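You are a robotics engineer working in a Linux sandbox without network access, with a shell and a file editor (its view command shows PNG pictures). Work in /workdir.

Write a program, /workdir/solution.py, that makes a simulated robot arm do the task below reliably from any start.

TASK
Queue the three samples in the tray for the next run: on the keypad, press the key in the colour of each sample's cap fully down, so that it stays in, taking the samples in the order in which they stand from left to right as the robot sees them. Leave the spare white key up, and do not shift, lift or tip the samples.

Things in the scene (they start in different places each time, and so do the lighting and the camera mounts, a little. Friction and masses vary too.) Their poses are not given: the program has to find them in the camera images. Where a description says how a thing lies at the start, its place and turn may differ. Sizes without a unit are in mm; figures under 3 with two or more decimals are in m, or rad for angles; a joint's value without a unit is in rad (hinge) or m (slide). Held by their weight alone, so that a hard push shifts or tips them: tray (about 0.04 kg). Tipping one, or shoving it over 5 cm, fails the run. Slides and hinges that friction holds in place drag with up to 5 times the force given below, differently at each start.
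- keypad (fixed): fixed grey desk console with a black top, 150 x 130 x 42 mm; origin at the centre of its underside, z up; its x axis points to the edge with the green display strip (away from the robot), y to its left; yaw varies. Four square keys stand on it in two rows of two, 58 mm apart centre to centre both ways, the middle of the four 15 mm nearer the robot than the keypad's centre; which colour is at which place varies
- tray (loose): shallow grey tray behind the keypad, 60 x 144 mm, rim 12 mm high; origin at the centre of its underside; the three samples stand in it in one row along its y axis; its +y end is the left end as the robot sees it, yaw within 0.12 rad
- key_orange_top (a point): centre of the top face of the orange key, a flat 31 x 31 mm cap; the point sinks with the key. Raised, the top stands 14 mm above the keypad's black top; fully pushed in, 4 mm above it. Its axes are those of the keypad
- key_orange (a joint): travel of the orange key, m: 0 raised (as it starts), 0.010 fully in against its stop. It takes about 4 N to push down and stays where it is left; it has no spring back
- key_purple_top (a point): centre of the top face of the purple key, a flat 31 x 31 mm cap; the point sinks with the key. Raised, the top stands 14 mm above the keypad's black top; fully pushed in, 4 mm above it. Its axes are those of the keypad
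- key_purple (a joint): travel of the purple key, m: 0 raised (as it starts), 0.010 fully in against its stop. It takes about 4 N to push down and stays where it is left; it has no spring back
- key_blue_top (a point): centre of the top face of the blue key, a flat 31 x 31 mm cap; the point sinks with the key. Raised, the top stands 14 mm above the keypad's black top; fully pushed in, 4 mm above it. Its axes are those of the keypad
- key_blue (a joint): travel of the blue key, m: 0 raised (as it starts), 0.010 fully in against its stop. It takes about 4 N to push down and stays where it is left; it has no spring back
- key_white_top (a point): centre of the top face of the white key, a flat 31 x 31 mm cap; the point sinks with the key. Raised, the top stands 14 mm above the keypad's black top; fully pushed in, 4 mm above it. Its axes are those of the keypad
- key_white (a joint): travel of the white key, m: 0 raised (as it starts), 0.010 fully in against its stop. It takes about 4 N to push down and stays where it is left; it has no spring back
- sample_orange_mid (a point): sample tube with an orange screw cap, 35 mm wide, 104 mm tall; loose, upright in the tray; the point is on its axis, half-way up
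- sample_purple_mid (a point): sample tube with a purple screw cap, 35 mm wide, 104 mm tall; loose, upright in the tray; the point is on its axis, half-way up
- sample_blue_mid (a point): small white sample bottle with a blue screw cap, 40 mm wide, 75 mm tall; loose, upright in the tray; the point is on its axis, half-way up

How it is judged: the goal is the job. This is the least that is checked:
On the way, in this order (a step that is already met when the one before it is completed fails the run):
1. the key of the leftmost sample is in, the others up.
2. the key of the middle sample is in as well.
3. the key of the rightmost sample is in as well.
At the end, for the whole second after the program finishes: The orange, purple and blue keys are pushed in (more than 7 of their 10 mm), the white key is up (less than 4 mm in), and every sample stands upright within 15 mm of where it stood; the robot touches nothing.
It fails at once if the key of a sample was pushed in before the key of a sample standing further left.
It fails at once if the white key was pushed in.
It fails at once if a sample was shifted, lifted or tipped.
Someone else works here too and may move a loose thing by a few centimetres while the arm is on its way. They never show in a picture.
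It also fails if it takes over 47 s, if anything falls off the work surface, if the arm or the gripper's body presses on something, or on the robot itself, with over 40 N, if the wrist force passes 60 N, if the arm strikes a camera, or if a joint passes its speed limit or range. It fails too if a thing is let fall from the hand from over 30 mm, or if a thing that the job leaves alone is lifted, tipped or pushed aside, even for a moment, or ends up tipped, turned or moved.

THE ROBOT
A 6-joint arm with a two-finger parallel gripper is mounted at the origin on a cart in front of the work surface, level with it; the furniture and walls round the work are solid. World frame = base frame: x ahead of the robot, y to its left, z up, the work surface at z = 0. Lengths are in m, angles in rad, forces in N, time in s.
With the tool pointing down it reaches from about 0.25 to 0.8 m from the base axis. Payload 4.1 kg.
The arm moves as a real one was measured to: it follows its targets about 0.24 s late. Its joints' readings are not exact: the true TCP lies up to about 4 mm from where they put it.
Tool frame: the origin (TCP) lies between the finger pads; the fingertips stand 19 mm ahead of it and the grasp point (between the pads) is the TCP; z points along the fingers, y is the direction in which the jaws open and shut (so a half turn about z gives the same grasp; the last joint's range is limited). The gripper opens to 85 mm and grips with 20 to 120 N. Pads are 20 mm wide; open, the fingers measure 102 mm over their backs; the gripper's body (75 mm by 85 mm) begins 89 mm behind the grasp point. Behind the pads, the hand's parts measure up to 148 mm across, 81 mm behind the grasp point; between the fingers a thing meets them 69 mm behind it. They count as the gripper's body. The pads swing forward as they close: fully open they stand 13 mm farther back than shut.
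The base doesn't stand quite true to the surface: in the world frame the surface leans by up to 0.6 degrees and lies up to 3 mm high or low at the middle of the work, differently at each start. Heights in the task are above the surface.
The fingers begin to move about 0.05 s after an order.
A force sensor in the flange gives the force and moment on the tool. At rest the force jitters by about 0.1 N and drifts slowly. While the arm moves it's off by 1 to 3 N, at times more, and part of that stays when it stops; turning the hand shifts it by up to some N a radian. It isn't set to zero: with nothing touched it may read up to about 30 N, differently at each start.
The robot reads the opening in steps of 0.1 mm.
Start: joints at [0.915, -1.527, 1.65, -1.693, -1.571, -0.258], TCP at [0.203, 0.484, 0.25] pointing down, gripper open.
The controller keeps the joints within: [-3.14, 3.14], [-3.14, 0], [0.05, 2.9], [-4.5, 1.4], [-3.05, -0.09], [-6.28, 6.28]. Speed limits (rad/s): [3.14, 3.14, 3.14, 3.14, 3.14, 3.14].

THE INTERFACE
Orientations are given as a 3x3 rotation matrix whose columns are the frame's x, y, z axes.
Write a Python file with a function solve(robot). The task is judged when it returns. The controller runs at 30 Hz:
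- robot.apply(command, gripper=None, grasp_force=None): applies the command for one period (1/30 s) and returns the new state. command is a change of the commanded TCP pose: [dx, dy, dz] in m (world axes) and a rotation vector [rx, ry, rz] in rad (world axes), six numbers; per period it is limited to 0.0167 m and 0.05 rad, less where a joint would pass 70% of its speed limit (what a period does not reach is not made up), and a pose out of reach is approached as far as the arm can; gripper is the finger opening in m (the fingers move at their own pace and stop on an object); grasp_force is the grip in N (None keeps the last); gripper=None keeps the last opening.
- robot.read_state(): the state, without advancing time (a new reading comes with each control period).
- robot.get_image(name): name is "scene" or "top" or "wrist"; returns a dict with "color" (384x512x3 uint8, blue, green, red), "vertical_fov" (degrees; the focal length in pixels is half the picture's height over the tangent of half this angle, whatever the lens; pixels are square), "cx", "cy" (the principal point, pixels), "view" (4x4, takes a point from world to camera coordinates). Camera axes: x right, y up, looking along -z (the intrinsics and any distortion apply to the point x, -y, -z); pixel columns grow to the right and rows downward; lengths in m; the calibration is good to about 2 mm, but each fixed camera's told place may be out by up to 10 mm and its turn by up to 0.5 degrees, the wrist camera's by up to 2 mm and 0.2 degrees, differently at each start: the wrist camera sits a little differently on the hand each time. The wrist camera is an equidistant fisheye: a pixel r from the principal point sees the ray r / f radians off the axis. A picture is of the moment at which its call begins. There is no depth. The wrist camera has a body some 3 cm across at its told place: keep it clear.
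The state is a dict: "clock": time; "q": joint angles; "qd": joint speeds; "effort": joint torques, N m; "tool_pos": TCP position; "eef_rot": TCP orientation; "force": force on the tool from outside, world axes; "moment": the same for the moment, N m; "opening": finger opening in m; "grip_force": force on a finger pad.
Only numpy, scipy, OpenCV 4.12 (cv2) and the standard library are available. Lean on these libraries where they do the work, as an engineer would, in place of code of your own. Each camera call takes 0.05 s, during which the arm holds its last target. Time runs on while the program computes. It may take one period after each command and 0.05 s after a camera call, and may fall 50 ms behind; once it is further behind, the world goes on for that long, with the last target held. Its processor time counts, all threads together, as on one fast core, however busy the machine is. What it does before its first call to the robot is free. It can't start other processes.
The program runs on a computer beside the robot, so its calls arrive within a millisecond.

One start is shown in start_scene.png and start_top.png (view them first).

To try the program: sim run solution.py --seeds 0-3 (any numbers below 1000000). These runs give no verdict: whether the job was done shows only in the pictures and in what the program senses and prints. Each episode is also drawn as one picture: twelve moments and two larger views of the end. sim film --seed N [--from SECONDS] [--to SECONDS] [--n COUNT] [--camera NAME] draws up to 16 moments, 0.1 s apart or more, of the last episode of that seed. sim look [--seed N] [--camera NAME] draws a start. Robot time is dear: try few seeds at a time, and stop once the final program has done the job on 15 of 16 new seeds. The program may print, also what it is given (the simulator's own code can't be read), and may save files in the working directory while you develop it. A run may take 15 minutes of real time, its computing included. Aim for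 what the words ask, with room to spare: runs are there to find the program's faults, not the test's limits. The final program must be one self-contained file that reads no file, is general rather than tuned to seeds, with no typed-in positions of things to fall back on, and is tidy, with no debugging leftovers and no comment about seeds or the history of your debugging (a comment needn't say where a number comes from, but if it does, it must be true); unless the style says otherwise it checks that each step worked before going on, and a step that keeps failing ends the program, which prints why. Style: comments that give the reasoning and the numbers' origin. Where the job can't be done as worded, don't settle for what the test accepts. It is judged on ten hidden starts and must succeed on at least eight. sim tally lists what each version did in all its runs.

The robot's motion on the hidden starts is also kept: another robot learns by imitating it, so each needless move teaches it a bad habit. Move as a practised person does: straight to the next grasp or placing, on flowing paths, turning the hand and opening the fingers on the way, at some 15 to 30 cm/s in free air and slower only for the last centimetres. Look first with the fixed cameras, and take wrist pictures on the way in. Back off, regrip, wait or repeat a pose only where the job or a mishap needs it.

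View /workdir/start_scene.png

View /workdir/start_top.png

```bash
cd /workdir; ls -la; sim --help; sim run --help; sim look --help; sim film --help
```

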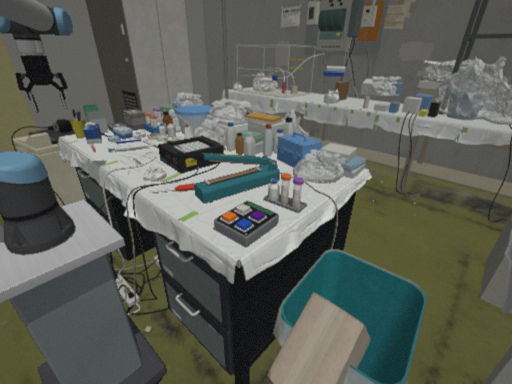

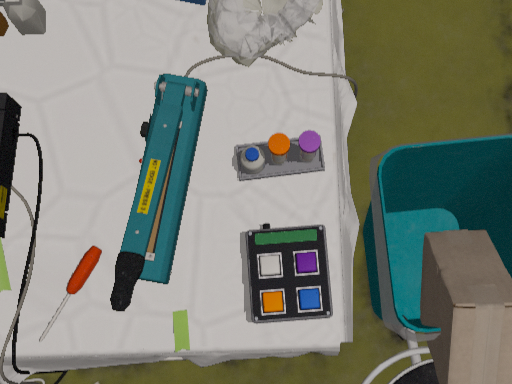

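```text
total 596
drwxr-xr-x  3 agent agent   4096 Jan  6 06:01 .
drwxr-xr-x 23 root  root    4096 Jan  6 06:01 ..
drwxr-xr-x  2 agent agent   4096 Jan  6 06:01 pics
-rw-r--r--  1 agent agent 316758 Jan  1  1970 start_scene.png
-rw-r--r--  1 agent agent 277998 Jan  1  1970 start_top.png
usage: sim [-h] {run,look,film,tally} ...

positional arguments:
  {run,look,film,tally}

options:
  -h, --help            show this help message and exit
usage: sim run [-h] [--seeds SEEDS] [--film] program

positional arguments:
  program

options:
  -h, --help     show this help message and exit
  --seeds SEEDS
  --film
usage: sim look [-h] [--seed SEED] [--camera CAMERA]

options:
  -h, --help       show this help message and exit
  --seed SEED
  --camera CAMERA
usage: sim film [-h] [--seed SEED] [--from START] [--to STOP] [--n N]
                [--camera CAMERA]

options:
  -h, --help       show this help message and exit
  --seed SEED
  --from START
  --to STOP
  --n N
  --camera CAMERA
```

```bash
cd /workdir; for s in 1 2 3 4 5 6 7 8; do sim look --seed $s --camera top; done; sim look --seed 1 --camera wrist; sim look --seed 1;  ls pics; sim tally; python3 -c "import cv2,scipy;print(cv2.__version__,scipy.__version__)"
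```

```text
picture: /workdir/pics/look_1.png
picture: /workdir/pics/look_2.png
picture: /workdir/pics/look_3.png
picture: /workdir/pics/look_4.png
picture: /workdir/pics/look_5.png
picture: /workdir/pics/look_6.png
picture: /workdir/pics/look_7.png
picture: /workdir/pics/look_8.png
picture: /workdir/pics/look_9.png
picture: /workdir/pics/look_10.png
look_1.png
look_10.png
look_2.png
look_3.png
look_4.png
look_5.png
look_6.png
look_7.png
look_8.png
look_9.png
no runs yet
4.12.0 1.16.1
```

```bash
cd /workdir; python3 -c "
import cv2,numpy as np
I=[cv2.imread(f'pics/look_{i}.png') for i in range(1,11)]
print([i.shape for i in I])
I=[cv2.resize(i,(512,384)) for i in I[:9]]
cv2.imwrite('m.png',np.vstack([np.hstack(I[k:k+3]) for k in (0,3,6)]))"
```

View /workdir/m.png

```text
[(384, 512, 3), (384, 512, 3), (384, 512, 3), (384, 512, 3), (384, 512, 3), (384, 512, 3), (384, 512, 3), (384, 512, 3), (384, 512, 3), (384, 512, 3)]
```

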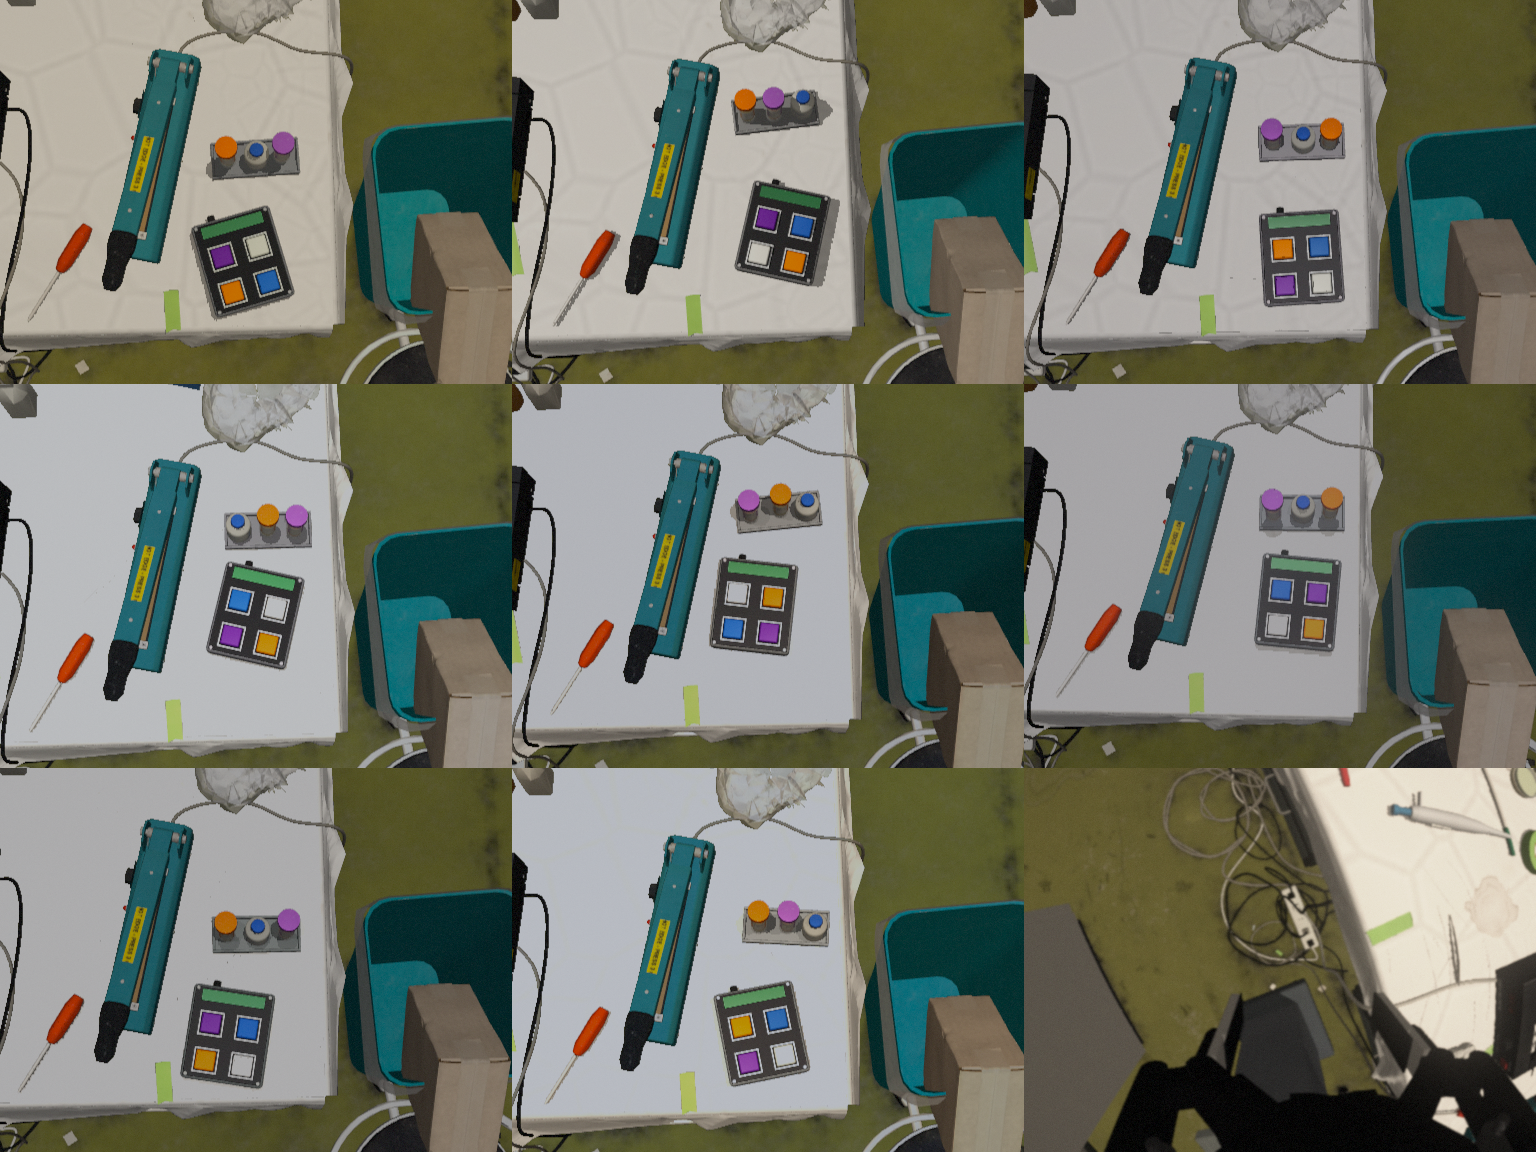

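```bash
cd /workdir; mkdir -p d; cat > probe.py <<'E'
import numpy as np, pickle, time
def solve(robot):
    np.set_printoptions(precision=4,suppress=True)
    s=robot.read_state(); print(s)
    D={'s':s}
    for n in ('top','scene','wrist'):
        im=robot.get_image(n); D[n]=im
        print(n,{k:v for k,v in im.items() if k!='color'}); print(np.linalg.inv(im['view']))
    T=np.eye(4);T[:3,:3]=s['eef_rot'];T[:3,3]=s['tool_pos']
    print(np.linalg.inv(T)@np.linalg.inv(im['view']))
    pickle.dump(D,open('d/probe.pkl','wb'))
E
sim run probe.py --seeds 1
```

```text
seed 1: ran (1.45 s)
  peaks (forces smoothed over 0.04 s; joint_speed as a share of its limit): {'wrist_N': 0.02, 'joint_speed': 0.0}
  printed:
    {'clock': 0.0, 'q': array([ 0.9149, -1.5271,  1.6496, -1.6932, -1.5708, -0.2581]), 'qd': array([-0.0006,  0.0006, -0.0034,  0.0006,  0.0024,  0.0025]), 'effort': array([ -0.2146, -24.6721, -22.9466,  -2.5505,   0.0141,   0.0327]), 'tool_pos': array([0.2034, 0.484 , 0.2502]), 'eef_rot': array([[ 0.3874,  0.9219, -0.0001],
           [ 0.9219, -0.3874, -0.0001],
           [-0.0001, -0.    , -1.    ]]), 'force': array([  2.5414, -15.982 ,  -7.278 ]), 'moment': array([-0.1714,  0.0671, -0.199 ]), 'grip_force': 0.0, 'opening': 0.085428}
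    top {'vertical_fov': 25.922078997398746, 'cx': 263.441363923495, 'cy': 197.96422138168904, 'view': array([[-0.019 , -0.9998,  0.002 , -0.3307],
           [ 0.9901, -0.0185,  0.1391, -0.5106],
           [-0.1391,  0.0046,  0.9903, -1.2959],
           [ 0.    ,  0.    ,  0.    ,  1.    ]])}
    [[-0.019   0.9901 -0.1391  0.319 ]
     [-0.9998 -0.0185  0.0046 -0.3342]
     [ 0.002   0.1391  0.9903  1.355 ]
     [ 0.      0.      0.      1.    ]]
    scene {'vertical_fov': 72.66989307339503, 'cx': 260.2866677514909, 'cy': 190.0824955212524, 'view': array([[ 0.6586, -0.7524, -0.0096, -0.6109],
           [ 0.3382,  0.2847,  0.897 , -0.1418],
           [-0.6722, -0.594 ,  0.442 , -0.7093],
           [ 0.    ,  0.    ,  0.    ,  1.    ]])}
    [[ 0.6586  0.3382 -0.6722 -0.0264]
     [-0.7524  0.2847 -0.594  -0.8407]
     [-0.0096  0.897   0.442   0.4349]
     [ 0.      0.      0.      1.    ]]
    wrist {'vertical_fov': 65.70646984690485, 'cx': 255.29813181628393, 'cy': 190.67531816919328, 'view': array([[ 0.9222, -0.3866, -0.0005,  0.0203],
           [ 0.3726,  0.8892, -0.2656, -0.4712],
           [ 0.1031,  0.2447,  0.9641, -0.5642],
           [ 0.    ,  0.    ,  0.    ,  1.    ]])}
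    [[ 0.9222  0.3726  0.1031  0.215 ]
     [-0.3866  0.8892  0.2447  0.5649]
     [-0.0005 -0.2656  0.9641  0.4188]
     [ 0.      0.      0.      1.    ]]
    [[ 0.0008  0.9641  0.2655  0.0791]
     [ 1.     -0.0009  0.0002 -0.0206]
     [ 0.0005  0.2655 -0.9641 -0.1687]
     [ 0.      0.      0.      1.    ]]
1 run
```

```bash
cd /workdir; cat > probe2.py <<'E'
import numpy as np, pickle, cv2
from scipy.spatial.transform import Rotation as Rot
def solve(robot):
    s=robot.read_state(); p=s['tool_pos'].copy(); R=s['eef_rot']
    D=[('top',s,robot.get_image('top'))]
    p0=p.copy(); g=np.array([0.42,-0.37,0.16]); N=130; yaw=-1.17; u0=0
    log=[]
    for i in range(1,N+20):
        t=min(i/N,1); u=t*t*(3-2*t)
        q=p0+(g-p0)*u; q[2]=p0[2]+(g[2]-p0[2])*u**6
        s=robot.apply(np.r_[q-p,0,0,yaw*(u-u0)],gripper=0.0); p=q;u0=u
        log.append(np.r_[s['clock'],p,s['tool_pos'],s['force'],s['opening'],s['grip_force']])
        if i in(95,105,115,125,N+19):
            D.append(('wrist',s,robot.get_image('wrist')))
        if i in (100,N+19): D.append(('top',s,robot.get_image('top')))
    pickle.dump((D,np.array(log)),open('d/probe2.pkl','wb'))
E
sim run probe2.py --seeds 1; python3 -c "
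import pickle,cv2,numpy as np
np.set_printoptions(precision=4,suppress=True,linewidth=160)
D,L=pickle.load(open('d/probe2.pkl','rb'))
print(L[::5])
I=[d[2]['color'] for d in D];I.append(I[0]*0)
for d in D: print(d[0],d[1]['tool_pos'])
cv2.imwrite('m.png',np.vstack([np.hstack(I[k:k+3]) for k in (0,3,6)]))"
```

View /workdir/m.png

```text
seed 1: ran (6.67 s)
  peaks (forces smoothed over 0.04 s; joint_speed as a share of its limit): {'wrist_N': 0.83, 'joint_speed': 0.31}
seed 1 drawn, picture: /workdir/pics/film_2_1.png
1 run
[[  0.0833   0.2034   0.4838   0.2502   0.2034   0.484    0.2502   2.4332 -15.8687  -7.3546   0.0854   0.    ]
 [  0.25     0.2047   0.4787   0.2502   0.2035   0.4835   0.2501   2.471  -15.6729  -7.8232   0.0645   0.    ]
 [  0.4167   0.2078   0.4667   0.2502   0.2045   0.4795   0.2501   2.4088 -14.8217  -7.4089   0.0394   0.    ]
 [  0.5833   0.2124   0.4484   0.2502   0.2071   0.4697   0.2502   2.5964 -14.7367  -7.2866   0.0145   0.    ]
 [  0.75     0.2185   0.4243   0.2502   0.2113   0.4537   0.2503   2.2837 -14.8876  -8.3161   0.       0.    ]
 [  0.9167   0.2259   0.3952   0.2502   0.217    0.4318   0.2504   1.6941 -15.316   -7.4028   0.       0.    ]
 [  1.0833   0.2345   0.3615   0.2502   0.2242   0.4045   0.2505   1.4686 -15.5768  -6.9423   0.       0.    ]
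 [  1.25     0.244    0.3238   0.2502   0.2326   0.3725   0.2506   1.7677 -15.9484  -7.0843   0.       0.    ]
 [  1.4167   0.2544   0.2827   0.2501   0.2421   0.3363   0.2507   1.8578 -15.9539  -7.5337   0.       0.    ]
 [  1.5833   0.2655   0.2389   0.2501   0.2525   0.2965   0.2508   0.7855 -15.5659  -8.0027   0.       0.    ]
 [  1.75     0.2772   0.1928   0.25     0.2637   0.2537   0.2507   0.3281 -16.1977  -7.7011   0.       0.    ]
 [  1.9167   0.2893   0.1451   0.2498   0.2754   0.2086   0.2505   0.3214 -16.4766  -6.701    0.       0.    ]
 [  2.0833   0.3017   0.0964   0.2494   0.2875   0.1619   0.2502   0.5786 -15.759   -7.4094   0.       0.    ]
 [  2.25     0.3142   0.0471   0.2485   0.2999   0.114    0.2497   0.5716 -16.2237  -7.6517   0.       0.    ]
 [  2.4167   0.3266  -0.002    0.2471   0.3123   0.0655   0.2488  -0.947  -17.5845  -6.6034   0.       0.    ]
 [  2.5833   0.3389  -0.0504   0.2447   0.3247   0.0168   0.2476  -1.1044 -16.1394  -7.3999   0.       0.    ]
 [  2.75     0.3509  -0.0975   0.2412   0.3368  -0.0316   0.2456  -1.6466 -17.1676  -6.3627   0.       0.    ]
 [  2.9167   0.3624  -0.1427   0.2361   0.3486  -0.079    0.2426  -2.6863 -17.3389  -7.471    0.       0.    ]
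 [  3.0833   0.3732  -0.1855   0.2292   0.3599  -0.1249   0.2382  -2.8787 -17.0469  -7.9021   0.       0.    ]
 [  3.3      0.3833  -0.2253   0.2206   0.3736  -0.181    0.2299  -3.1398 -17.5533  -7.689    0.       0.    ]
 [  3.5167   0.3925  -0.2615   0.2103   0.384   -0.2246   0.2206  -4.3323 -17.1425  -7.1807   0.       0.    ]
 [  3.7333   0.4006  -0.2934   0.1988   0.393   -0.2614   0.2102  -3.4324 -16.8446  -7.6669   0.       0.    ]
 [  3.9      0.4075  -0.3206   0.1871   0.3991  -0.2859   0.2016  -4.6951 -16.1482  -7.2275   0.       0.    ]
 [  4.1167   0.413   -0.3424   0.1761   0.4072  -0.3181   0.1881  -3.7404 -17.123   -6.933    0.       0.    ]
 [  4.2833   0.417   -0.3583   0.1672   0.4117  -0.3365   0.1791  -4.5436 -15.8866  -7.4189   0.       0.    ]
 [  4.5      0.4194  -0.3676   0.1615   0.4165  -0.3559   0.1684  -4.2515 -16.3451  -6.8107   0.       0.    ]
 [  4.6667   0.42    -0.37     0.16     0.4186  -0.3644   0.1634  -4.5435 -16.4188  -7.449    0.       0.    ]
 [  4.8333   0.42    -0.37     0.16     0.4196  -0.3684   0.1609  -4.5852 -16.0192  -6.8963   0.       0.    ]
 [  5.       0.42    -0.37     0.16     0.4199  -0.3696   0.1602  -4.8365 -16.4671  -6.9771   0.       0.    ]
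 [  5.1667   0.42    -0.37     0.16     0.42    -0.3699   0.1601  -4.738  -16.0002  -7.0501   0.       0.    ]]
top [0.2034 0.484  0.2502]
wrist [ 0.3685 -0.1601  0.2334]
top [ 0.38   -0.2081  0.2244]
wrist [ 0.3895 -0.2471  0.2145]
wrist [ 0.4042 -0.306   0.1935]
wrist [ 0.4149 -0.3492  0.1722]
wrist [ 0.42 -0.37  0.16]
top [ 0.42 -0.37  0.16]
```

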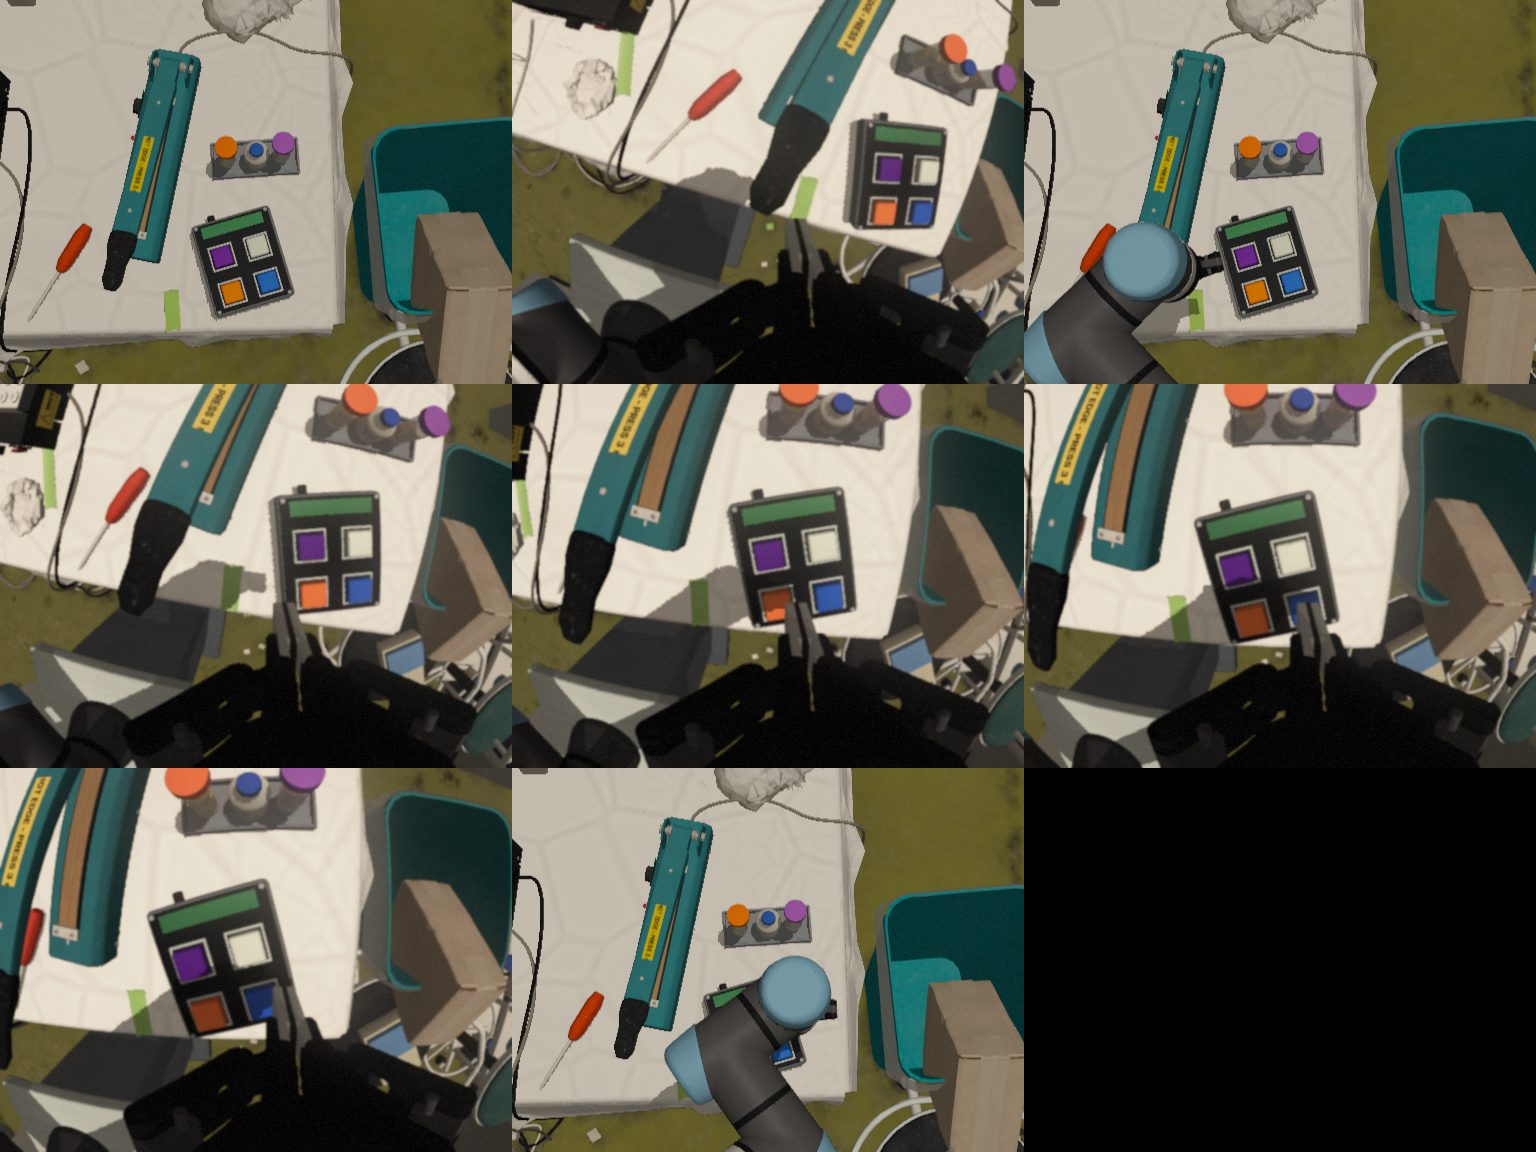

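```bash
cd /workdir; cat > an.py <<'E'
import pickle,cv2,numpy as np
np.set_printoptions(precision=4,suppress=True,linewidth=160)
D,L=pickle.load(open('d/probe2.pkl','rb'))
def ray(im,u,v,fish):
    f=192/np.tan(np.radians(im['vertical_fov'])/2); x=(u-im['cx'])/f;y=(v-im['cy'])/f
    if fish: r=np.hypot(x,y); d=np.array([x*np.sin(r)/r,-y*np.sin(r)/r,-np.cos(r)])
    else: d=np.array([x,-y,-1])
    T=np.linalg.inv(im['view']); d=T[:3,:3]@d; return T[:3,3],d/np.linalg.norm(d)
def tri(rs):
    A=sum(np.eye(3)-np.outer(d,d) for o,d in rs);b=sum((np.eye(3)-np.outer(d,d))@o for o,d in rs);return np.linalg.solve(A,b)
print('handle',tri([ray(D[1][2],764-512,205,1),ray(D[3][2],133,608-384,1),ray(D[4][2],573-512,636-384,1)]))
print('purple',tri([ray(D[1][2],889-512,169,1),ray(D[3][2],311,547-384,1),ray(D[4][2],769-512,554-384,1),ray(D[6][2],190,962-768,1)]))
o,d=ray(D[0][2],221,257,0);print(o+d*(0.056-o[2])/d[2])
I=[cv2.resize(D[3][2]['color'][100:240,260:400],None,fx=5,fy=5,interpolation=cv2.INTER_NEAREST),cv2.resize(D[0][2]['color'][125:325,150:350],(700,700),interpolation=cv2.INTER_NEAREST)]
cv2.imwrite('m.png',np.hstack(I))
for n,im in [(i,cv2.imread(f'pics/look_{i}.png')) for i in range(1,9)]+[('w',D[k][2]['color']) for k in (1,3,4,6)]:
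    h=cv2.cvtColor(im,cv2.COLOR_BGR2HSV); out=[]
    for nm,(a,b) in dict(o=(4,26),b=(100,120),p=(125,160)).items():
        m=cv2.inRange(h,(a,80,50),(b,255,255)); m=cv2.morphologyEx(m,cv2.MORPH_OPEN,np.ones((3,3)))
        k,lab,st,c=cv2.connectedComponentsWithStats(m)
        for j in range(1,k):
            if 80<st[j,4]<2000 and 150<c[j,0]<440: out.append(f"{nm}{c[j].astype(int)}a{st[j,4]}{np.median(h[lab==j],0).astype(int)}")
    print(n,*out)
E
python3 an.py
```

View /workdir/m.png

```text
handle [ 0.3695 -0.1357  0.1867]
purple [ 0.4181 -0.2855  0.0514]
[ 0.4099 -0.2724  0.056 ]
1 o[225 147]a440[ 15 255 195] o[231 292]a426[ 16 255 195] o[302 377]a168[ 25 117  87] b[255 149]a149[109 189 137] b[267 281]a404[106 201 161] p[282 142]a390[148 122 145] p[221 256]a387[141 182 126]
2 o[232 100]a423[ 15 255 194] o[150 170]a526[ 26 252 166] o[156 210]a244[ 17 128 139] o[281 261]a400[ 17 255 198] b[290  96]a149[109 193 143] b[289 226]a380[108 200 159] p[261  97]a369[145 127 151] p[254 218]a365[140 186 133]
3 o[306 129]a415[ 14 251 185] o[153 170]a530[ 26 236 152] o[159 212]a223[ 17 124 126] o[258 248]a399[ 16 246 201] b[278 133]a147[110 195 141] b[294 246]a383[107 173 159] p[247 129]a387[144 130 148] p[260 284]a382[139 144 150]
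4 o[267 131]a428[ 18 235 189] o[266 259]a410[ 21 246 188] b[237 136]a152[109 193 172] b[239 216]a392[106 199 190] p[296 131]a393[145 122 180] p[230 251]a392[140 171 165]
5 o[268 111]a418[ 18 241 180] o[155 219]a206[ 17 111 122] o[260 213]a386[ 21 249 180] b[294 115]a144[109 191 158] b[220 244]a375[107 191 181] p[236 116]a373[147 122 167] p[256 248]a363[141 161 157]
6 o[307 114]a402[ 15 177 167] o[151 205]a222[ 16 105 114] o[289 244]a386[ 20 187 165] b[278 117]a137[112 157 157] b[256 205]a364[109 164 167] p[247 115]a360[143 115 165] p[292 208]a361[138 144 153]
7 o[225 154]a441[ 16 242 175] o[204 291]a424[ 21 245 174] b[257 157]a159[109 198 148] b[247 260]a405[107 202 171] p[288 151]a397[144 130 156] p[210 254]a395[139 166 145]
8 o[246 143]a430[ 18 245 186] o[150 224]a177[ 17 106 128] o[228 258]a401[ 23 255 185] o[429 257]a186[ 16  84 103] o[420 278]a274[16 88 67] b[303 152]a146[109 186 159] b[264 251]a384[106 185 171] p[275 143]a379[150 118 167] p[236 294]a388[143 150 162]
w o[346  25]a1063[ 22 150 197] o[202  93]a987[  4 161 181] o[371 212]a641[ 10 181 214] o[247 252]a1902[ 25 129  95] o[315 242]a559[ 25 115 102] o[344 251]a601[ 24 112 101] b[409 212]a442[112 156 158] p[377 168]a533[140 151 116]
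w o[213  22]a1018[ 22 151 201] o[226  61]a698[ 15 115 132] o[358  16]a1041[  8 171 228] o[312 210]a782[ 10 184 225] o[246 254]a1667[ 25 129  96] o[310 245]a132[ 24 118  99] o[332 252]a327[ 24 110  97] o[205 284]a331[ 25 133  94] b[390  32]a217[115 127 139] b[358 205]a624[111 156 162] p[436  36]a599[150 109 149] p[310 162]a668[140 151 119]
w o[285  10]a863[  8 174 229] o[263 219]a771[  9 190 122] o[242 264]a1205[ 25 131  95] o[324 257]a100[ 24 100  88] o[198 290]a269[ 25 132  94] b[331  18]a285[115 125 142] b[316 212]a774[111 166 161] p[381  15]a834[150 105 153] p[256 170]a805[139 159 117]
w o[188  14]a1355[  8 178 226] o[377  13]a824[ 25 109 102] o[412  12]a476[ 25 122  88] o[363 204]a102[ 24  95 106] o[208 245]a1035[  9 201 120] o[230 275]a178[ 26 130  97] o[255 277]a153[ 25 126  88] b[248  15]a425[114 133 143] b[259 233]a802[111 171  81] p[302   8]a754[150 107 156] p[190 194]a969[139 181 114]
```

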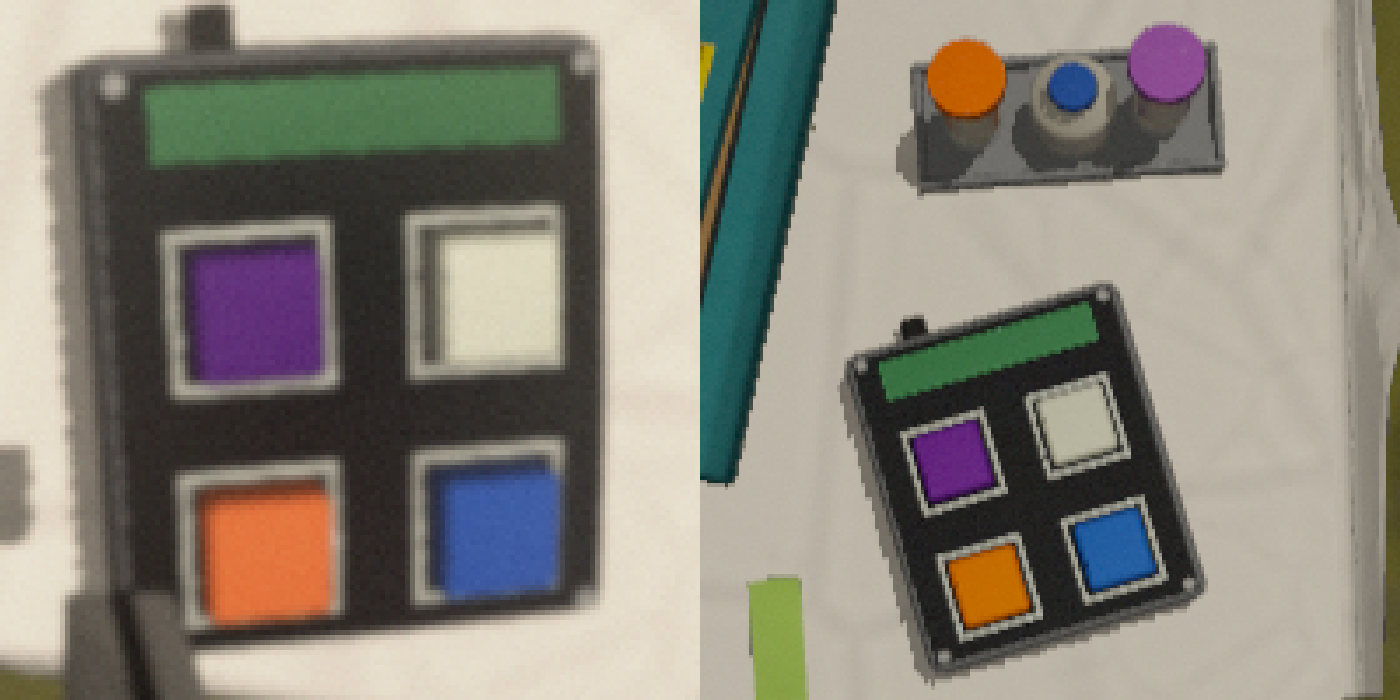

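```bash
cd /workdir; cat > vis.py <<'E'
import itertools

import cv2
import numpy as np
from scipy.optimize import least_squares
from scipy.spatial.transform import Rotation

# Sizes from the task description (m).
KEY_TOP = 0.042 + 0.014
KEY_SIDE = 0.031
KEY_PITCH = 0.058
KEY_TRAVEL = 0.010
CAP_TOP = {"orange": 0.104, "purple": 0.104, "blue": 0.075}
TRAY_LENGTH = 0.144
SLOTS = KEY_PITCH / 2 * np.array([[1, 1], [1, -1], [-1, -1], [-1, 1]])

HSV_RANGE = {"orange": ((2, 120, 60), (30, 255, 255)),
             "purple": ((125, 65, 40), (165, 255, 255)),
             "blue": ((98, 90, 40), (123, 255, 255))}
COLOURS = tuple(HSV_RANGE)


class Failure(Exception):
    pass


def turn(yaw):
    return np.array([[np.cos(yaw), -np.sin(yaw)], [np.sin(yaw), np.cos(yaw)]])


def to_plane(image, pixels, height, fisheye):
    focal = image["color"].shape[0] / 2 / np.tan(np.radians(image["vertical_fov"]) / 2)
    xy = (pixels - (image["cx"], image["cy"])) / focal
    if fisheye:
        angle = np.linalg.norm(xy, axis=1)
        xy, forward = xy * np.sinc(angle / np.pi)[:, None], np.cos(angle)
    else:
        forward = np.ones(len(xy))
    pose = np.linalg.inv(image["view"])
    rays = np.c_[xy[:, 0], -xy[:, 1], -forward] @ pose[:3, :3].T
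    return pose[:2, 3] + rays[:, :2] * ((height - pose[2, 3]) / rays[:, 2:])


def patches(image, colour, height, sizes, fisheye=False):
    hsv = cv2.cvtColor(image["color"], cv2.COLOR_BGR2HSV)
    mask = cv2.morphologyEx(cv2.inRange(hsv, *HSV_RANGE[colour]), cv2.MORPH_OPEN, np.ones((3, 3)))
    count, labels, stats, _ = cv2.connectedComponentsWithStats(mask)
    found = []
    for label, (x, y, w, h, area) in enumerate(stats):
        if label == 0 or not 50 < area < 4000:
            continue
        inside, value = labels[y:y + h, x:x + w] == label, hsv[y:y + h, x:x + w, 2]
        rows, cols = np.nonzero(inside & (value > 0.7 * np.median(value[inside])))
        points = to_plane(image, np.c_[cols + x, rows + y], height, fisheye)
        sides = cv2.minAreaRect(points.astype(np.float32) * 1000)[1]
        if sizes[0] < min(sides) / 1000 and max(sides) / 1000 < sizes[1]:
            found.append((points.mean(axis=0),np.array(sides)))
    return found
E
cat > an2.py <<'E'
from vis import *
import pickle,time
np.set_printoptions(precision=4,suppress=True,linewidth=160)
D,L=pickle.load(open('d/probe2.pkl','rb'))
for n,s,im in D:
    t=time.time();r={c:patches(im,c,KEY_TOP,(0.015,0.045),n=='wrist') for c in COLOURS}
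    print(n,s['tool_pos'],time.time()-t)
    for c in r: print('   ',c,*[f"{a}{b.round(1)}" for a,b in r[c]])
exec(open('an.py').read().split("print('handle'")[0])
S=pickle.load(open('d/probe.pkl','rb'))
cv2.imwrite('m.png',cv2.resize(S['scene']['color'][110:260,140:340],None,fx=5,fy=5,interpolation=cv2.INTER_CUBIC))
print(tri([ray(D[0][2],112,288,0),ray(D[3][2],133,608-384,1),ray(D[4][2],573-512,636-384,1)]))
E
python3 an2.py
```

View /workdir/m.png

```text
top [0.2034 0.484  0.2502] 0.0200502872467041
    orange [ 0.5847 -0.2816][33.3 34. ] [ 0.3558 -0.2889][30.3 29.7] [0.2637 0.0145][19.3 33.7] [0.2466 0.0394][20.2 16.5]
    purple [ 0.5901 -0.3728][33.9 34.2] [ 0.4117 -0.2733][29.4 29.2]
    blue [ 0.5799 -0.33  ][19.  19.4] [ 0.3712 -0.3446][29.6 29.4]
wrist [ 0.3685 -0.1601  0.2334] 0.012991905212402344
    orange [0.5313 0.0788][15.3 21. ] [ 0.7445 -0.4366][37.  22.4] [ 0.6057 -0.3271][37.6 38.7] [ 0.3617 -0.3004][30.5 29.5]
    purple [ 0.6124 -0.4313][39.7 38.7] [ 0.4183 -0.2851][28.4 30. ]
    blue [ 0.5914 -0.3579][18.2 19.4] [ 0.3773 -0.3566][29.2 29.5]
top [ 0.38   -0.2081  0.2244] 0.008646488189697266
    orange [ 0.5847 -0.2816][33.3 34. ] [ 0.3558 -0.2889][30.3 29.7]
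    purple [ 0.5901 -0.3729][33.9 34.2] [ 0.4117 -0.2733][29.4 29.3]
    blue [ 0.5799 -0.3299][19.  19.4] [ 0.3712 -0.3445][29.6 29.4]
wrist [ 0.3895 -0.2471  0.2145] 0.013519763946533203
    orange [ 0.6026 -0.3117][36.9 39.3] [ 0.362  -0.3005][30.4 29. ]
    purple [ 0.6093 -0.4165][38.7 39.6] [ 0.4182 -0.2853][29.3 28.9]
    blue [ 0.5909 -0.3521][18.9 21.3] [ 0.3773 -0.3568][30.2 29. ]
wrist [ 0.4042 -0.306   0.1935] 0.012527942657470703
    orange [ 0.5947 -0.3007][22.4 40. ] [ 0.3639 -0.2982][35.  30.4]
    purple [ 0.6076 -0.4055][38.9 39. ] [ 0.4185 -0.2856][29.5 30.1]
    blue [ 0.5903 -0.3479][20.2 20.1] [ 0.3774 -0.3566][29.8 28.8]
wrist [ 0.4149 -0.3492  0.1722] 0.013908863067626953
    orange [ 0.5943 -0.2897][40.4 24.1] [ 0.3641 -0.3007][33.  31.3]
    purple [ 0.601  -0.3979][24.4 40.8] [ 0.4208 -0.2853][26.1 29.5]
    blue [ 0.59   -0.3442][20.5 20.1] [ 0.3862 -0.3511][30.7 29.6]
wrist [ 0.42 -0.37  0.16] 0.015123367309570312
    orange [ 0.5963 -0.2837][42.  28.4] [ 0.6113 -0.6527][17.8 28.6] [ 0.3642 -0.3009][33.3 32. ]
    purple [ 0.5988 -0.3931][21.1 41. ] [ 0.4189 -0.285 ][30.1 30. ]
    blue [ 0.59   -0.3424][21.  20.4] [ 0.3794 -0.3541][38.2 26.8]
top [ 0.42 -0.37  0.16] 0.00980520248413086
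    orange [ 0.5847 -0.2816][33.3 34. ] [0.2638 0.0147][19.3 35.3] [0.2466 0.0391][20.2 16.5]
    purple [ 0.5901 -0.3728][33.9 34.2]
    blue [ 0.58   -0.3299][19.  19.4] [ 0.3654 -0.348 ][22.9 29.4]
[ 0.3611 -0.1261  0.1722]
```

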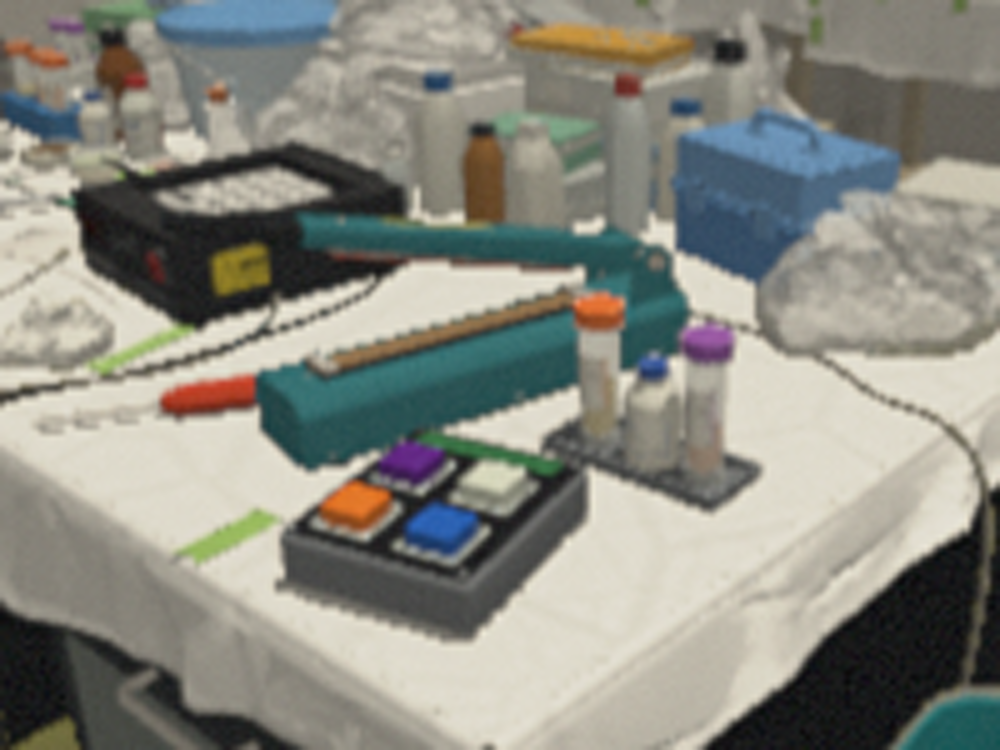

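```bash
cd /workdir; cat > probe3.py <<'E'
import numpy as np, pickle
def solve(robot):
    s=robot.read_state(); P=[s['tool_pos'].copy(),0.]; log=[]
    def step(q,y):
        s=robot.apply(np.r_[q-P[0],0,0,y-P[1]],gripper=0.0); P[:]=q,y
        log.append(np.r_[s['clock'],q,s['tool_pos'],s['force'],s['opening'],s['grip_force']]); return s
    def go(g,y,N):
        p0,y0=P
        for i in range(1,N+1):
            t=i/N;u=t*t*(3-2*t); s=step(p0+(g-p0)*u,y0+(y-y0)*u)
        return s
    Y=0.27-1.173
    go(np.array([.362,-.3005,.25]),Y,110)
    for (x,y),v in (((.362,-.3005),0.005),((.3773,-.3567),0.012),((.4183,-.2852),0.02)):
        go(np.array([x,y,.087]),Y,40); s=go(P[0],Y,10); f0=s['force'][2]; n=len(log)
        while P[0][2]>0.055 and s['force'][2]-f0<25: s=step(P[0]-[0,0,v/30],Y)
        go(P[0],Y,12 if v<0.01 else 1)
        go(np.array([x,y,.095]),Y,15)
        for r in log[n:]: print('%.2f cmd %.2f z %.2f xy %.2f %.2f f %.1f %.1f %.1f op %.1f g %.0f'%(r[0],r[3]*1e3,r[6]*1e3,r[4]*1e3,r[5]*1e3,r[7],r[8],r[9]-f0,r[10]*1e3,r[11]),file=F)
    F.flush()
F=open('d/p3.txt','w')
E
sim run probe3.py --seeds 1; awk '$5<80 && (NR>150||NR%2==0)' d/p3.txt
```

```text
seed 1: stopped at 17.70 s: the force at the wrist passed 60 N (17.7 s)
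  peaks (forces smoothed over 0.04 s; joint_speed as a share of its limit): {'wrist_N': 62.81, 'joint_speed': 0.36}
seed 1 drawn, picture: /workdir/pics/film_3_1.png
1 run
7.00 cmd 78.67 z 79.80 xy 362.00 -300.50 f -2.8 -16.7 0.2 op 0.0 g 0
7.07 cmd 78.33 z 79.48 xy 362.00 -300.50 f -2.7 -16.9 0.1 op 0.0 g 0
7.13 cmd 78.00 z 79.14 xy 362.00 -300.49 f -3.0 -16.9 0.5 op 0.0 g 0
7.20 cmd 77.67 z 78.81 xy 362.00 -300.50 f -3.1 -17.1 0.1 op 0.0 g 0
7.27 cmd 77.33 z 78.48 xy 362.00 -300.50 f -3.0 -17.1 0.2 op 0.0 g 0
7.33 cmd 77.00 z 78.14 xy 362.00 -300.50 f -3.2 -17.0 0.2 op 0.0 g 0
7.40 cmd 76.67 z 77.81 xy 362.01 -300.50 f -3.0 -17.1 0.2 op 0.0 g 0
7.47 cmd 76.33 z 77.60 xy 362.03 -300.57 f -5.3 -14.6 8.8 op -0.0 g 4
7.53 cmd 76.00 z 77.50 xy 362.05 -300.60 f -6.7 -12.9 11.8 op -0.0 g 6
7.60 cmd 75.67 z 77.24 xy 362.05 -300.61 f -6.6 -12.8 12.1 op -0.0 g 6
7.67 cmd 75.33 z 76.93 xy 362.05 -300.60 f -6.5 -13.1 12.1 op -0.0 g 6
7.73 cmd 75.00 z 76.61 xy 362.05 -300.62 f -6.5 -12.8 12.3 op -0.0 g 6
7.80 cmd 74.67 z 76.27 xy 362.04 -300.61 f -6.6 -13.0 12.6 op -0.0 g 6
7.87 cmd 74.33 z 75.94 xy 362.05 -300.61 f -6.5 -12.9 12.3 op -0.0 g 6
7.93 cmd 74.00 z 75.61 xy 362.04 -300.62 f -6.4 -13.0 12.3 op -0.0 g 6
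8.00 cmd 73.67 z 75.28 xy 362.04 -300.62 f -6.4 -13.0 12.4 op -0.0 g 6
8.07 cmd 73.33 z 74.94 xy 362.04 -300.62 f -6.5 -12.8 12.2 op -0.0 g 6
8.13 cmd 73.00 z 74.60 xy 362.04 -300.62 f -6.4 -12.9 12.3 op -0.0 g 6
8.20 cmd 72.67 z 74.27 xy 362.04 -300.62 f -6.3 -12.7 12.2 op -0.0 g 6
8.27 cmd 72.33 z 73.94 xy 362.04 -300.62 f -6.7 -12.9 12.0 op -0.0 g 6
8.33 cmd 72.00 z 73.60 xy 362.04 -300.61 f -6.5 -13.1 12.3 op -0.0 g 6
8.40 cmd 71.67 z 73.26 xy 362.03 -300.61 f -6.5 -13.0 12.3 op -0.0 g 6
8.47 cmd 71.33 z 72.94 xy 362.04 -300.62 f -6.7 -13.0 12.2 op -0.0 g 6
8.53 cmd 71.00 z 72.59 xy 362.03 -300.62 f -6.9 -13.0 12.3 op -0.0 g 6
8.60 cmd 70.67 z 72.27 xy 362.03 -300.63 f -6.9 -12.7 12.1 op -0.0 g 6
8.67 cmd 70.33 z 71.93 xy 362.03 -300.62 f -7.1 -12.9 12.2 op -0.0 g 6
8.73 cmd 70.00 z 71.60 xy 362.02 -300.62 f -6.7 -13.0 12.0 op -0.0 g 6
8.80 cmd 69.67 z 71.27 xy 362.03 -300.62 f -7.0 -12.9 12.0 op -0.0 g 6
8.87 cmd 69.33 z 70.93 xy 362.02 -300.62 f -7.1 -13.0 12.4 op -0.0 g 6
8.93 cmd 69.00 z 70.59 xy 362.02 -300.62 f -7.1 -13.0 12.1 op -0.0 g 6
9.00 cmd 68.67 z 70.26 xy 362.02 -300.62 f -7.0 -13.0 12.2 op -0.0 g 6
9.07 cmd 68.33 z 69.93 xy 362.02 -300.63 f -7.0 -12.9 12.1 op -0.0 g 6
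9.13 cmd 68.00 z 69.59 xy 362.02 -300.63 f -7.0 -13.1 12.1 op -0.0 g 6
9.20 cmd 67.67 z 69.26 xy 362.02 -300.63 f -6.8 -13.0 12.2 op -0.0 g 6
9.27 cmd 67.33 z 68.93 xy 362.01 -300.63 f -6.8 -12.9 12.1 op -0.0 g 6
9.33 cmd 67.00 z 68.59 xy 362.02 -300.63 f -6.9 -12.9 12.2 op -0.0 g 6
9.40 cmd 66.67 z 68.26 xy 362.01 -300.63 f -7.0 -12.9 11.9 op -0.0 g 6
9.47 cmd 66.33 z 67.93 xy 362.01 -300.63 f -6.8 -13.0 12.1 op -0.0 g 6
9.53 cmd 66.00 z 67.59 xy 362.00 -300.63 f -7.1 -13.1 12.1 op -0.0 g 6
9.60 cmd 65.67 z 67.43 xy 362.04 -300.70 f -9.4 -9.7 22.1 op 0.0 g 11
9.67 cmd 65.50 z 67.35 xy 362.06 -300.75 f -11.5 -7.1 28.9 op 0.0 g 14
9.73 cmd 65.50 z 67.27 xy 362.11 -300.79 f -13.4 -4.9 35.2 op 0.0 g 17
9.80 cmd 65.50 z 67.22 xy 362.11 -300.82 f -14.9 -3.5 39.2 op 0.0 g 19
9.87 cmd 65.50 z 67.20 xy 362.13 -300.85 f -15.5 -2.6 41.3 op 0.0 g 20
9.93 cmd 65.50 z 67.18 xy 362.14 -300.85 f -15.8 -1.7 42.8 op 0.0 g 21
10.00 cmd 65.50 z 67.16 xy 362.14 -300.85 f -16.3 -1.6 43.5 op 0.0 g 22
10.07 cmd 65.88 z 67.17 xy 362.14 -300.86 f -16.5 -1.3 43.9 op 0.0 g 22
10.13 cmd 68.57 z 67.17 xy 362.13 -300.85 f -16.1 -2.0 42.2 op 0.0 g 21
10.20 cmd 73.15 z 67.32 xy 362.06 -300.72 f -11.1 -8.0 23.6 op 0.0 g 12
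10.27 cmd 78.78 z 67.91 xy 362.01 -300.52 f -3.0 -17.0 -0.5 op 0.0 g 0
10.33 cmd 84.62 z 70.08 xy 361.97 -300.45 f -2.9 -17.1 -0.8 op 0.0 g 0
10.37 cmd 87.35 z 71.74 xy 361.97 -300.46 f -2.9 -17.1 -0.5 op 0.0 g 0
10.40 cmd 89.83 z 73.69 xy 361.98 -300.47 f -2.8 -16.9 -0.7 op 0.0 g 0
10.43 cmd 91.93 z 75.84 xy 362.00 -300.50 f -2.9 -16.8 0.0 op 0.0 g 0
10.47 cmd 93.57 z 78.12 xy 362.02 -300.53 f -2.8 -16.9 -0.5 op 0.0 g 0
13.03 cmd 77.00 z 79.72 xy 377.30 -356.69 f -3.0 -17.0 0.7 op 0.0 g 0
13.07 cmd 76.60 z 79.33 xy 377.30 -356.70 f -2.9 -17.1 0.6 op 0.0 g 0
13.10 cmd 76.20 z 78.92 xy 377.30 -356.69 f -3.0 -16.9 0.5 op 0.0 g 0
13.13 cmd 75.80 z 78.53 xy 377.30 -356.70 f -3.0 -17.1 0.9 op 0.0 g 0
13.17 cmd 75.40 z 78.13 xy 377.30 -356.70 f -3.2 -16.8 0.7 op 0.0 g 0
13.20 cmd 75.00 z 77.73 xy 377.30 -356.70 f -3.3 -17.2 0.7 op 0.0 g 0
13.23 cmd 74.60 z 77.52 xy 377.34 -356.81 f -6.0 -13.0 12.6 op -0.0 g 6
13.27 cmd 74.20 z 77.30 xy 377.35 -356.81 f -6.1 -12.4 12.3 op -0.0 g 6
13.30 cmd 73.80 z 76.99 xy 377.34 -356.82 f -6.4 -12.4 12.6 op -0.0 g 6
13.33 cmd 73.40 z 76.64 xy 377.35 -356.82 f -6.2 -12.5 12.4 op -0.0 g 6
13.37 cmd 73.00 z 76.26 xy 377.34 -356.82 f -6.1 -12.6 12.6 op -0.0 g 6
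13.40 cmd 72.60 z 75.87 xy 377.34 -356.82 f -6.4 -12.9 12.5 op -0.0 g 6
13.43 cmd 72.20 z 75.48 xy 377.35 -356.82 f -6.4 -12.6 12.5 op -0.0 g 6
13.47 cmd 71.80 z 75.09 xy 377.34 -356.82 f -6.3 -12.8 12.6 op -0.0 g 6
13.50 cmd 71.40 z 74.68 xy 377.34 -356.82 f -6.5 -12.6 12.6 op -0.0 g 6
13.53 cmd 71.00 z 74.29 xy 377.34 -356.82 f -6.4 -12.6 12.5 op -0.0 g 6
13.57 cmd 70.60 z 73.88 xy 377.34 -356.82 f -6.3 -12.8 12.5 op -0.0 g 6
13.60 cmd 70.20 z 73.49 xy 377.33 -356.83 f -6.4 -12.8 12.3 op -0.0 g 6
13.63 cmd 69.80 z 73.08 xy 377.34 -356.82 f -6.6 -13.0 12.1 op -0.0 g 6
13.67 cmd 69.40 z 72.68 xy 377.34 -356.82 f -6.2 -12.7 12.3 op -0.0 g 6
13.70 cmd 69.00 z 72.27 xy 377.33 -356.82 f -6.6 -12.7 11.9 op -0.0 g 6
13.73 cmd 68.60 z 71.88 xy 377.33 -356.83 f -6.6 -12.6 12.2 op -0.0 g 6
13.77 cmd 68.20 z 71.48 xy 377.33 -356.83 f -6.3 -12.6 11.9 op -0.0 g 6
13.80 cmd 67.80 z 71.07 xy 377.33 -356.83 f -6.3 -12.8 12.0 op -0.0 g 6
13.83 cmd 67.40 z 70.68 xy 377.32 -356.84 f -6.3 -12.8 11.9 op -0.0 g 6
13.87 cmd 67.00 z 70.28 xy 377.32 -356.84 f -6.4 -12.4 11.9 op -0.0 g 6
13.90 cmd 66.60 z 69.87 xy 377.32 -356.83 f -6.7 -12.5 12.0 op -0.0 g 6
13.93 cmd 66.20 z 69.48 xy 377.32 -356.84 f -6.8 -12.5 12.0 op -0.0 g 6
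13.97 cmd 65.80 z 69.08 xy 377.31 -356.84 f -7.0 -12.6 11.9 op -0.0 g 6
14.00 cmd 65.40 z 68.68 xy 377.31 -356.84 f -6.6 -12.8 12.2 op -0.0 g 6
14.03 cmd 65.00 z 68.28 xy 377.31 -356.84 f -6.7 -12.6 12.0 op -0.0 g 6
14.07 cmd 64.60 z 67.87 xy 377.31 -356.84 f -6.9 -12.9 12.4 op -0.0 g 6
14.10 cmd 64.20 z 67.48 xy 377.31 -356.85 f -7.8 -11.5 18.4 op -0.0 g 10
14.13 cmd 63.80 z 67.32 xy 377.36 -356.95 f -10.9 -7.2 28.8 op 0.0 g 14
14.17 cmd 63.80 z 67.23 xy 377.39 -356.99 f -12.7 -4.5 36.0 op 0.0 g 18
14.20 cmd 64.20 z 67.13 xy 377.41 -357.05 f -14.7 -1.7 42.7 op 0.0 g 21
14.23 cmd 65.32 z 67.05 xy 377.44 -357.09 f -16.4 0.5 48.3 op 0.0 g 24
14.27 cmd 67.04 z 67.02 xy 377.46 -357.12 f -17.5 1.7 51.2 op 0.0 g 25
14.30 cmd 69.27 z 67.04 xy 377.46 -357.11 f -17.3 1.4 49.3 op 0.0 g 24
14.33 cmd 71.89 z 67.11 xy 377.41 -357.03 f -15.4 -1.6 40.6 op 0.0 g 20
14.37 cmd 74.78 z 67.26 xy 377.37 -356.95 f -11.9 -6.4 26.0 op 0.0 g 13
14.40 cmd 77.84 z 67.56 xy 377.33 -356.84 f -6.6 -13.4 6.8 op 0.0 g 3
14.43 cmd 80.96 z 68.05 xy 377.32 -356.73 f -3.1 -16.7 -0.9 op 0.0 g 0
14.47 cmd 84.02 z 69.12 xy 377.30 -356.66 f -3.2 -16.4 -0.8 op 0.0 g 0
14.50 cmd 86.91 z 70.70 xy 377.28 -356.64 f -3.4 -16.4 -1.1 op 0.0 g 0
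14.53 cmd 89.53 z 72.66 xy 377.28 -356.67 f -3.1 -16.7 -0.6 op 0.0 g 0
14.57 cmd 91.76 z 74.86 xy 377.29 -356.69 f -3.3 -16.8 -0.6 op 0.0 g 0
14.60 cmd 93.48 z 77.24 xy 377.31 -356.72 f -2.6 -16.6 -0.6 op 0.0 g 0
14.63 cmd 94.60 z 79.69 xy 377.33 -356.75 f -2.9 -16.9 -0.2 op 0.0 g 0
```

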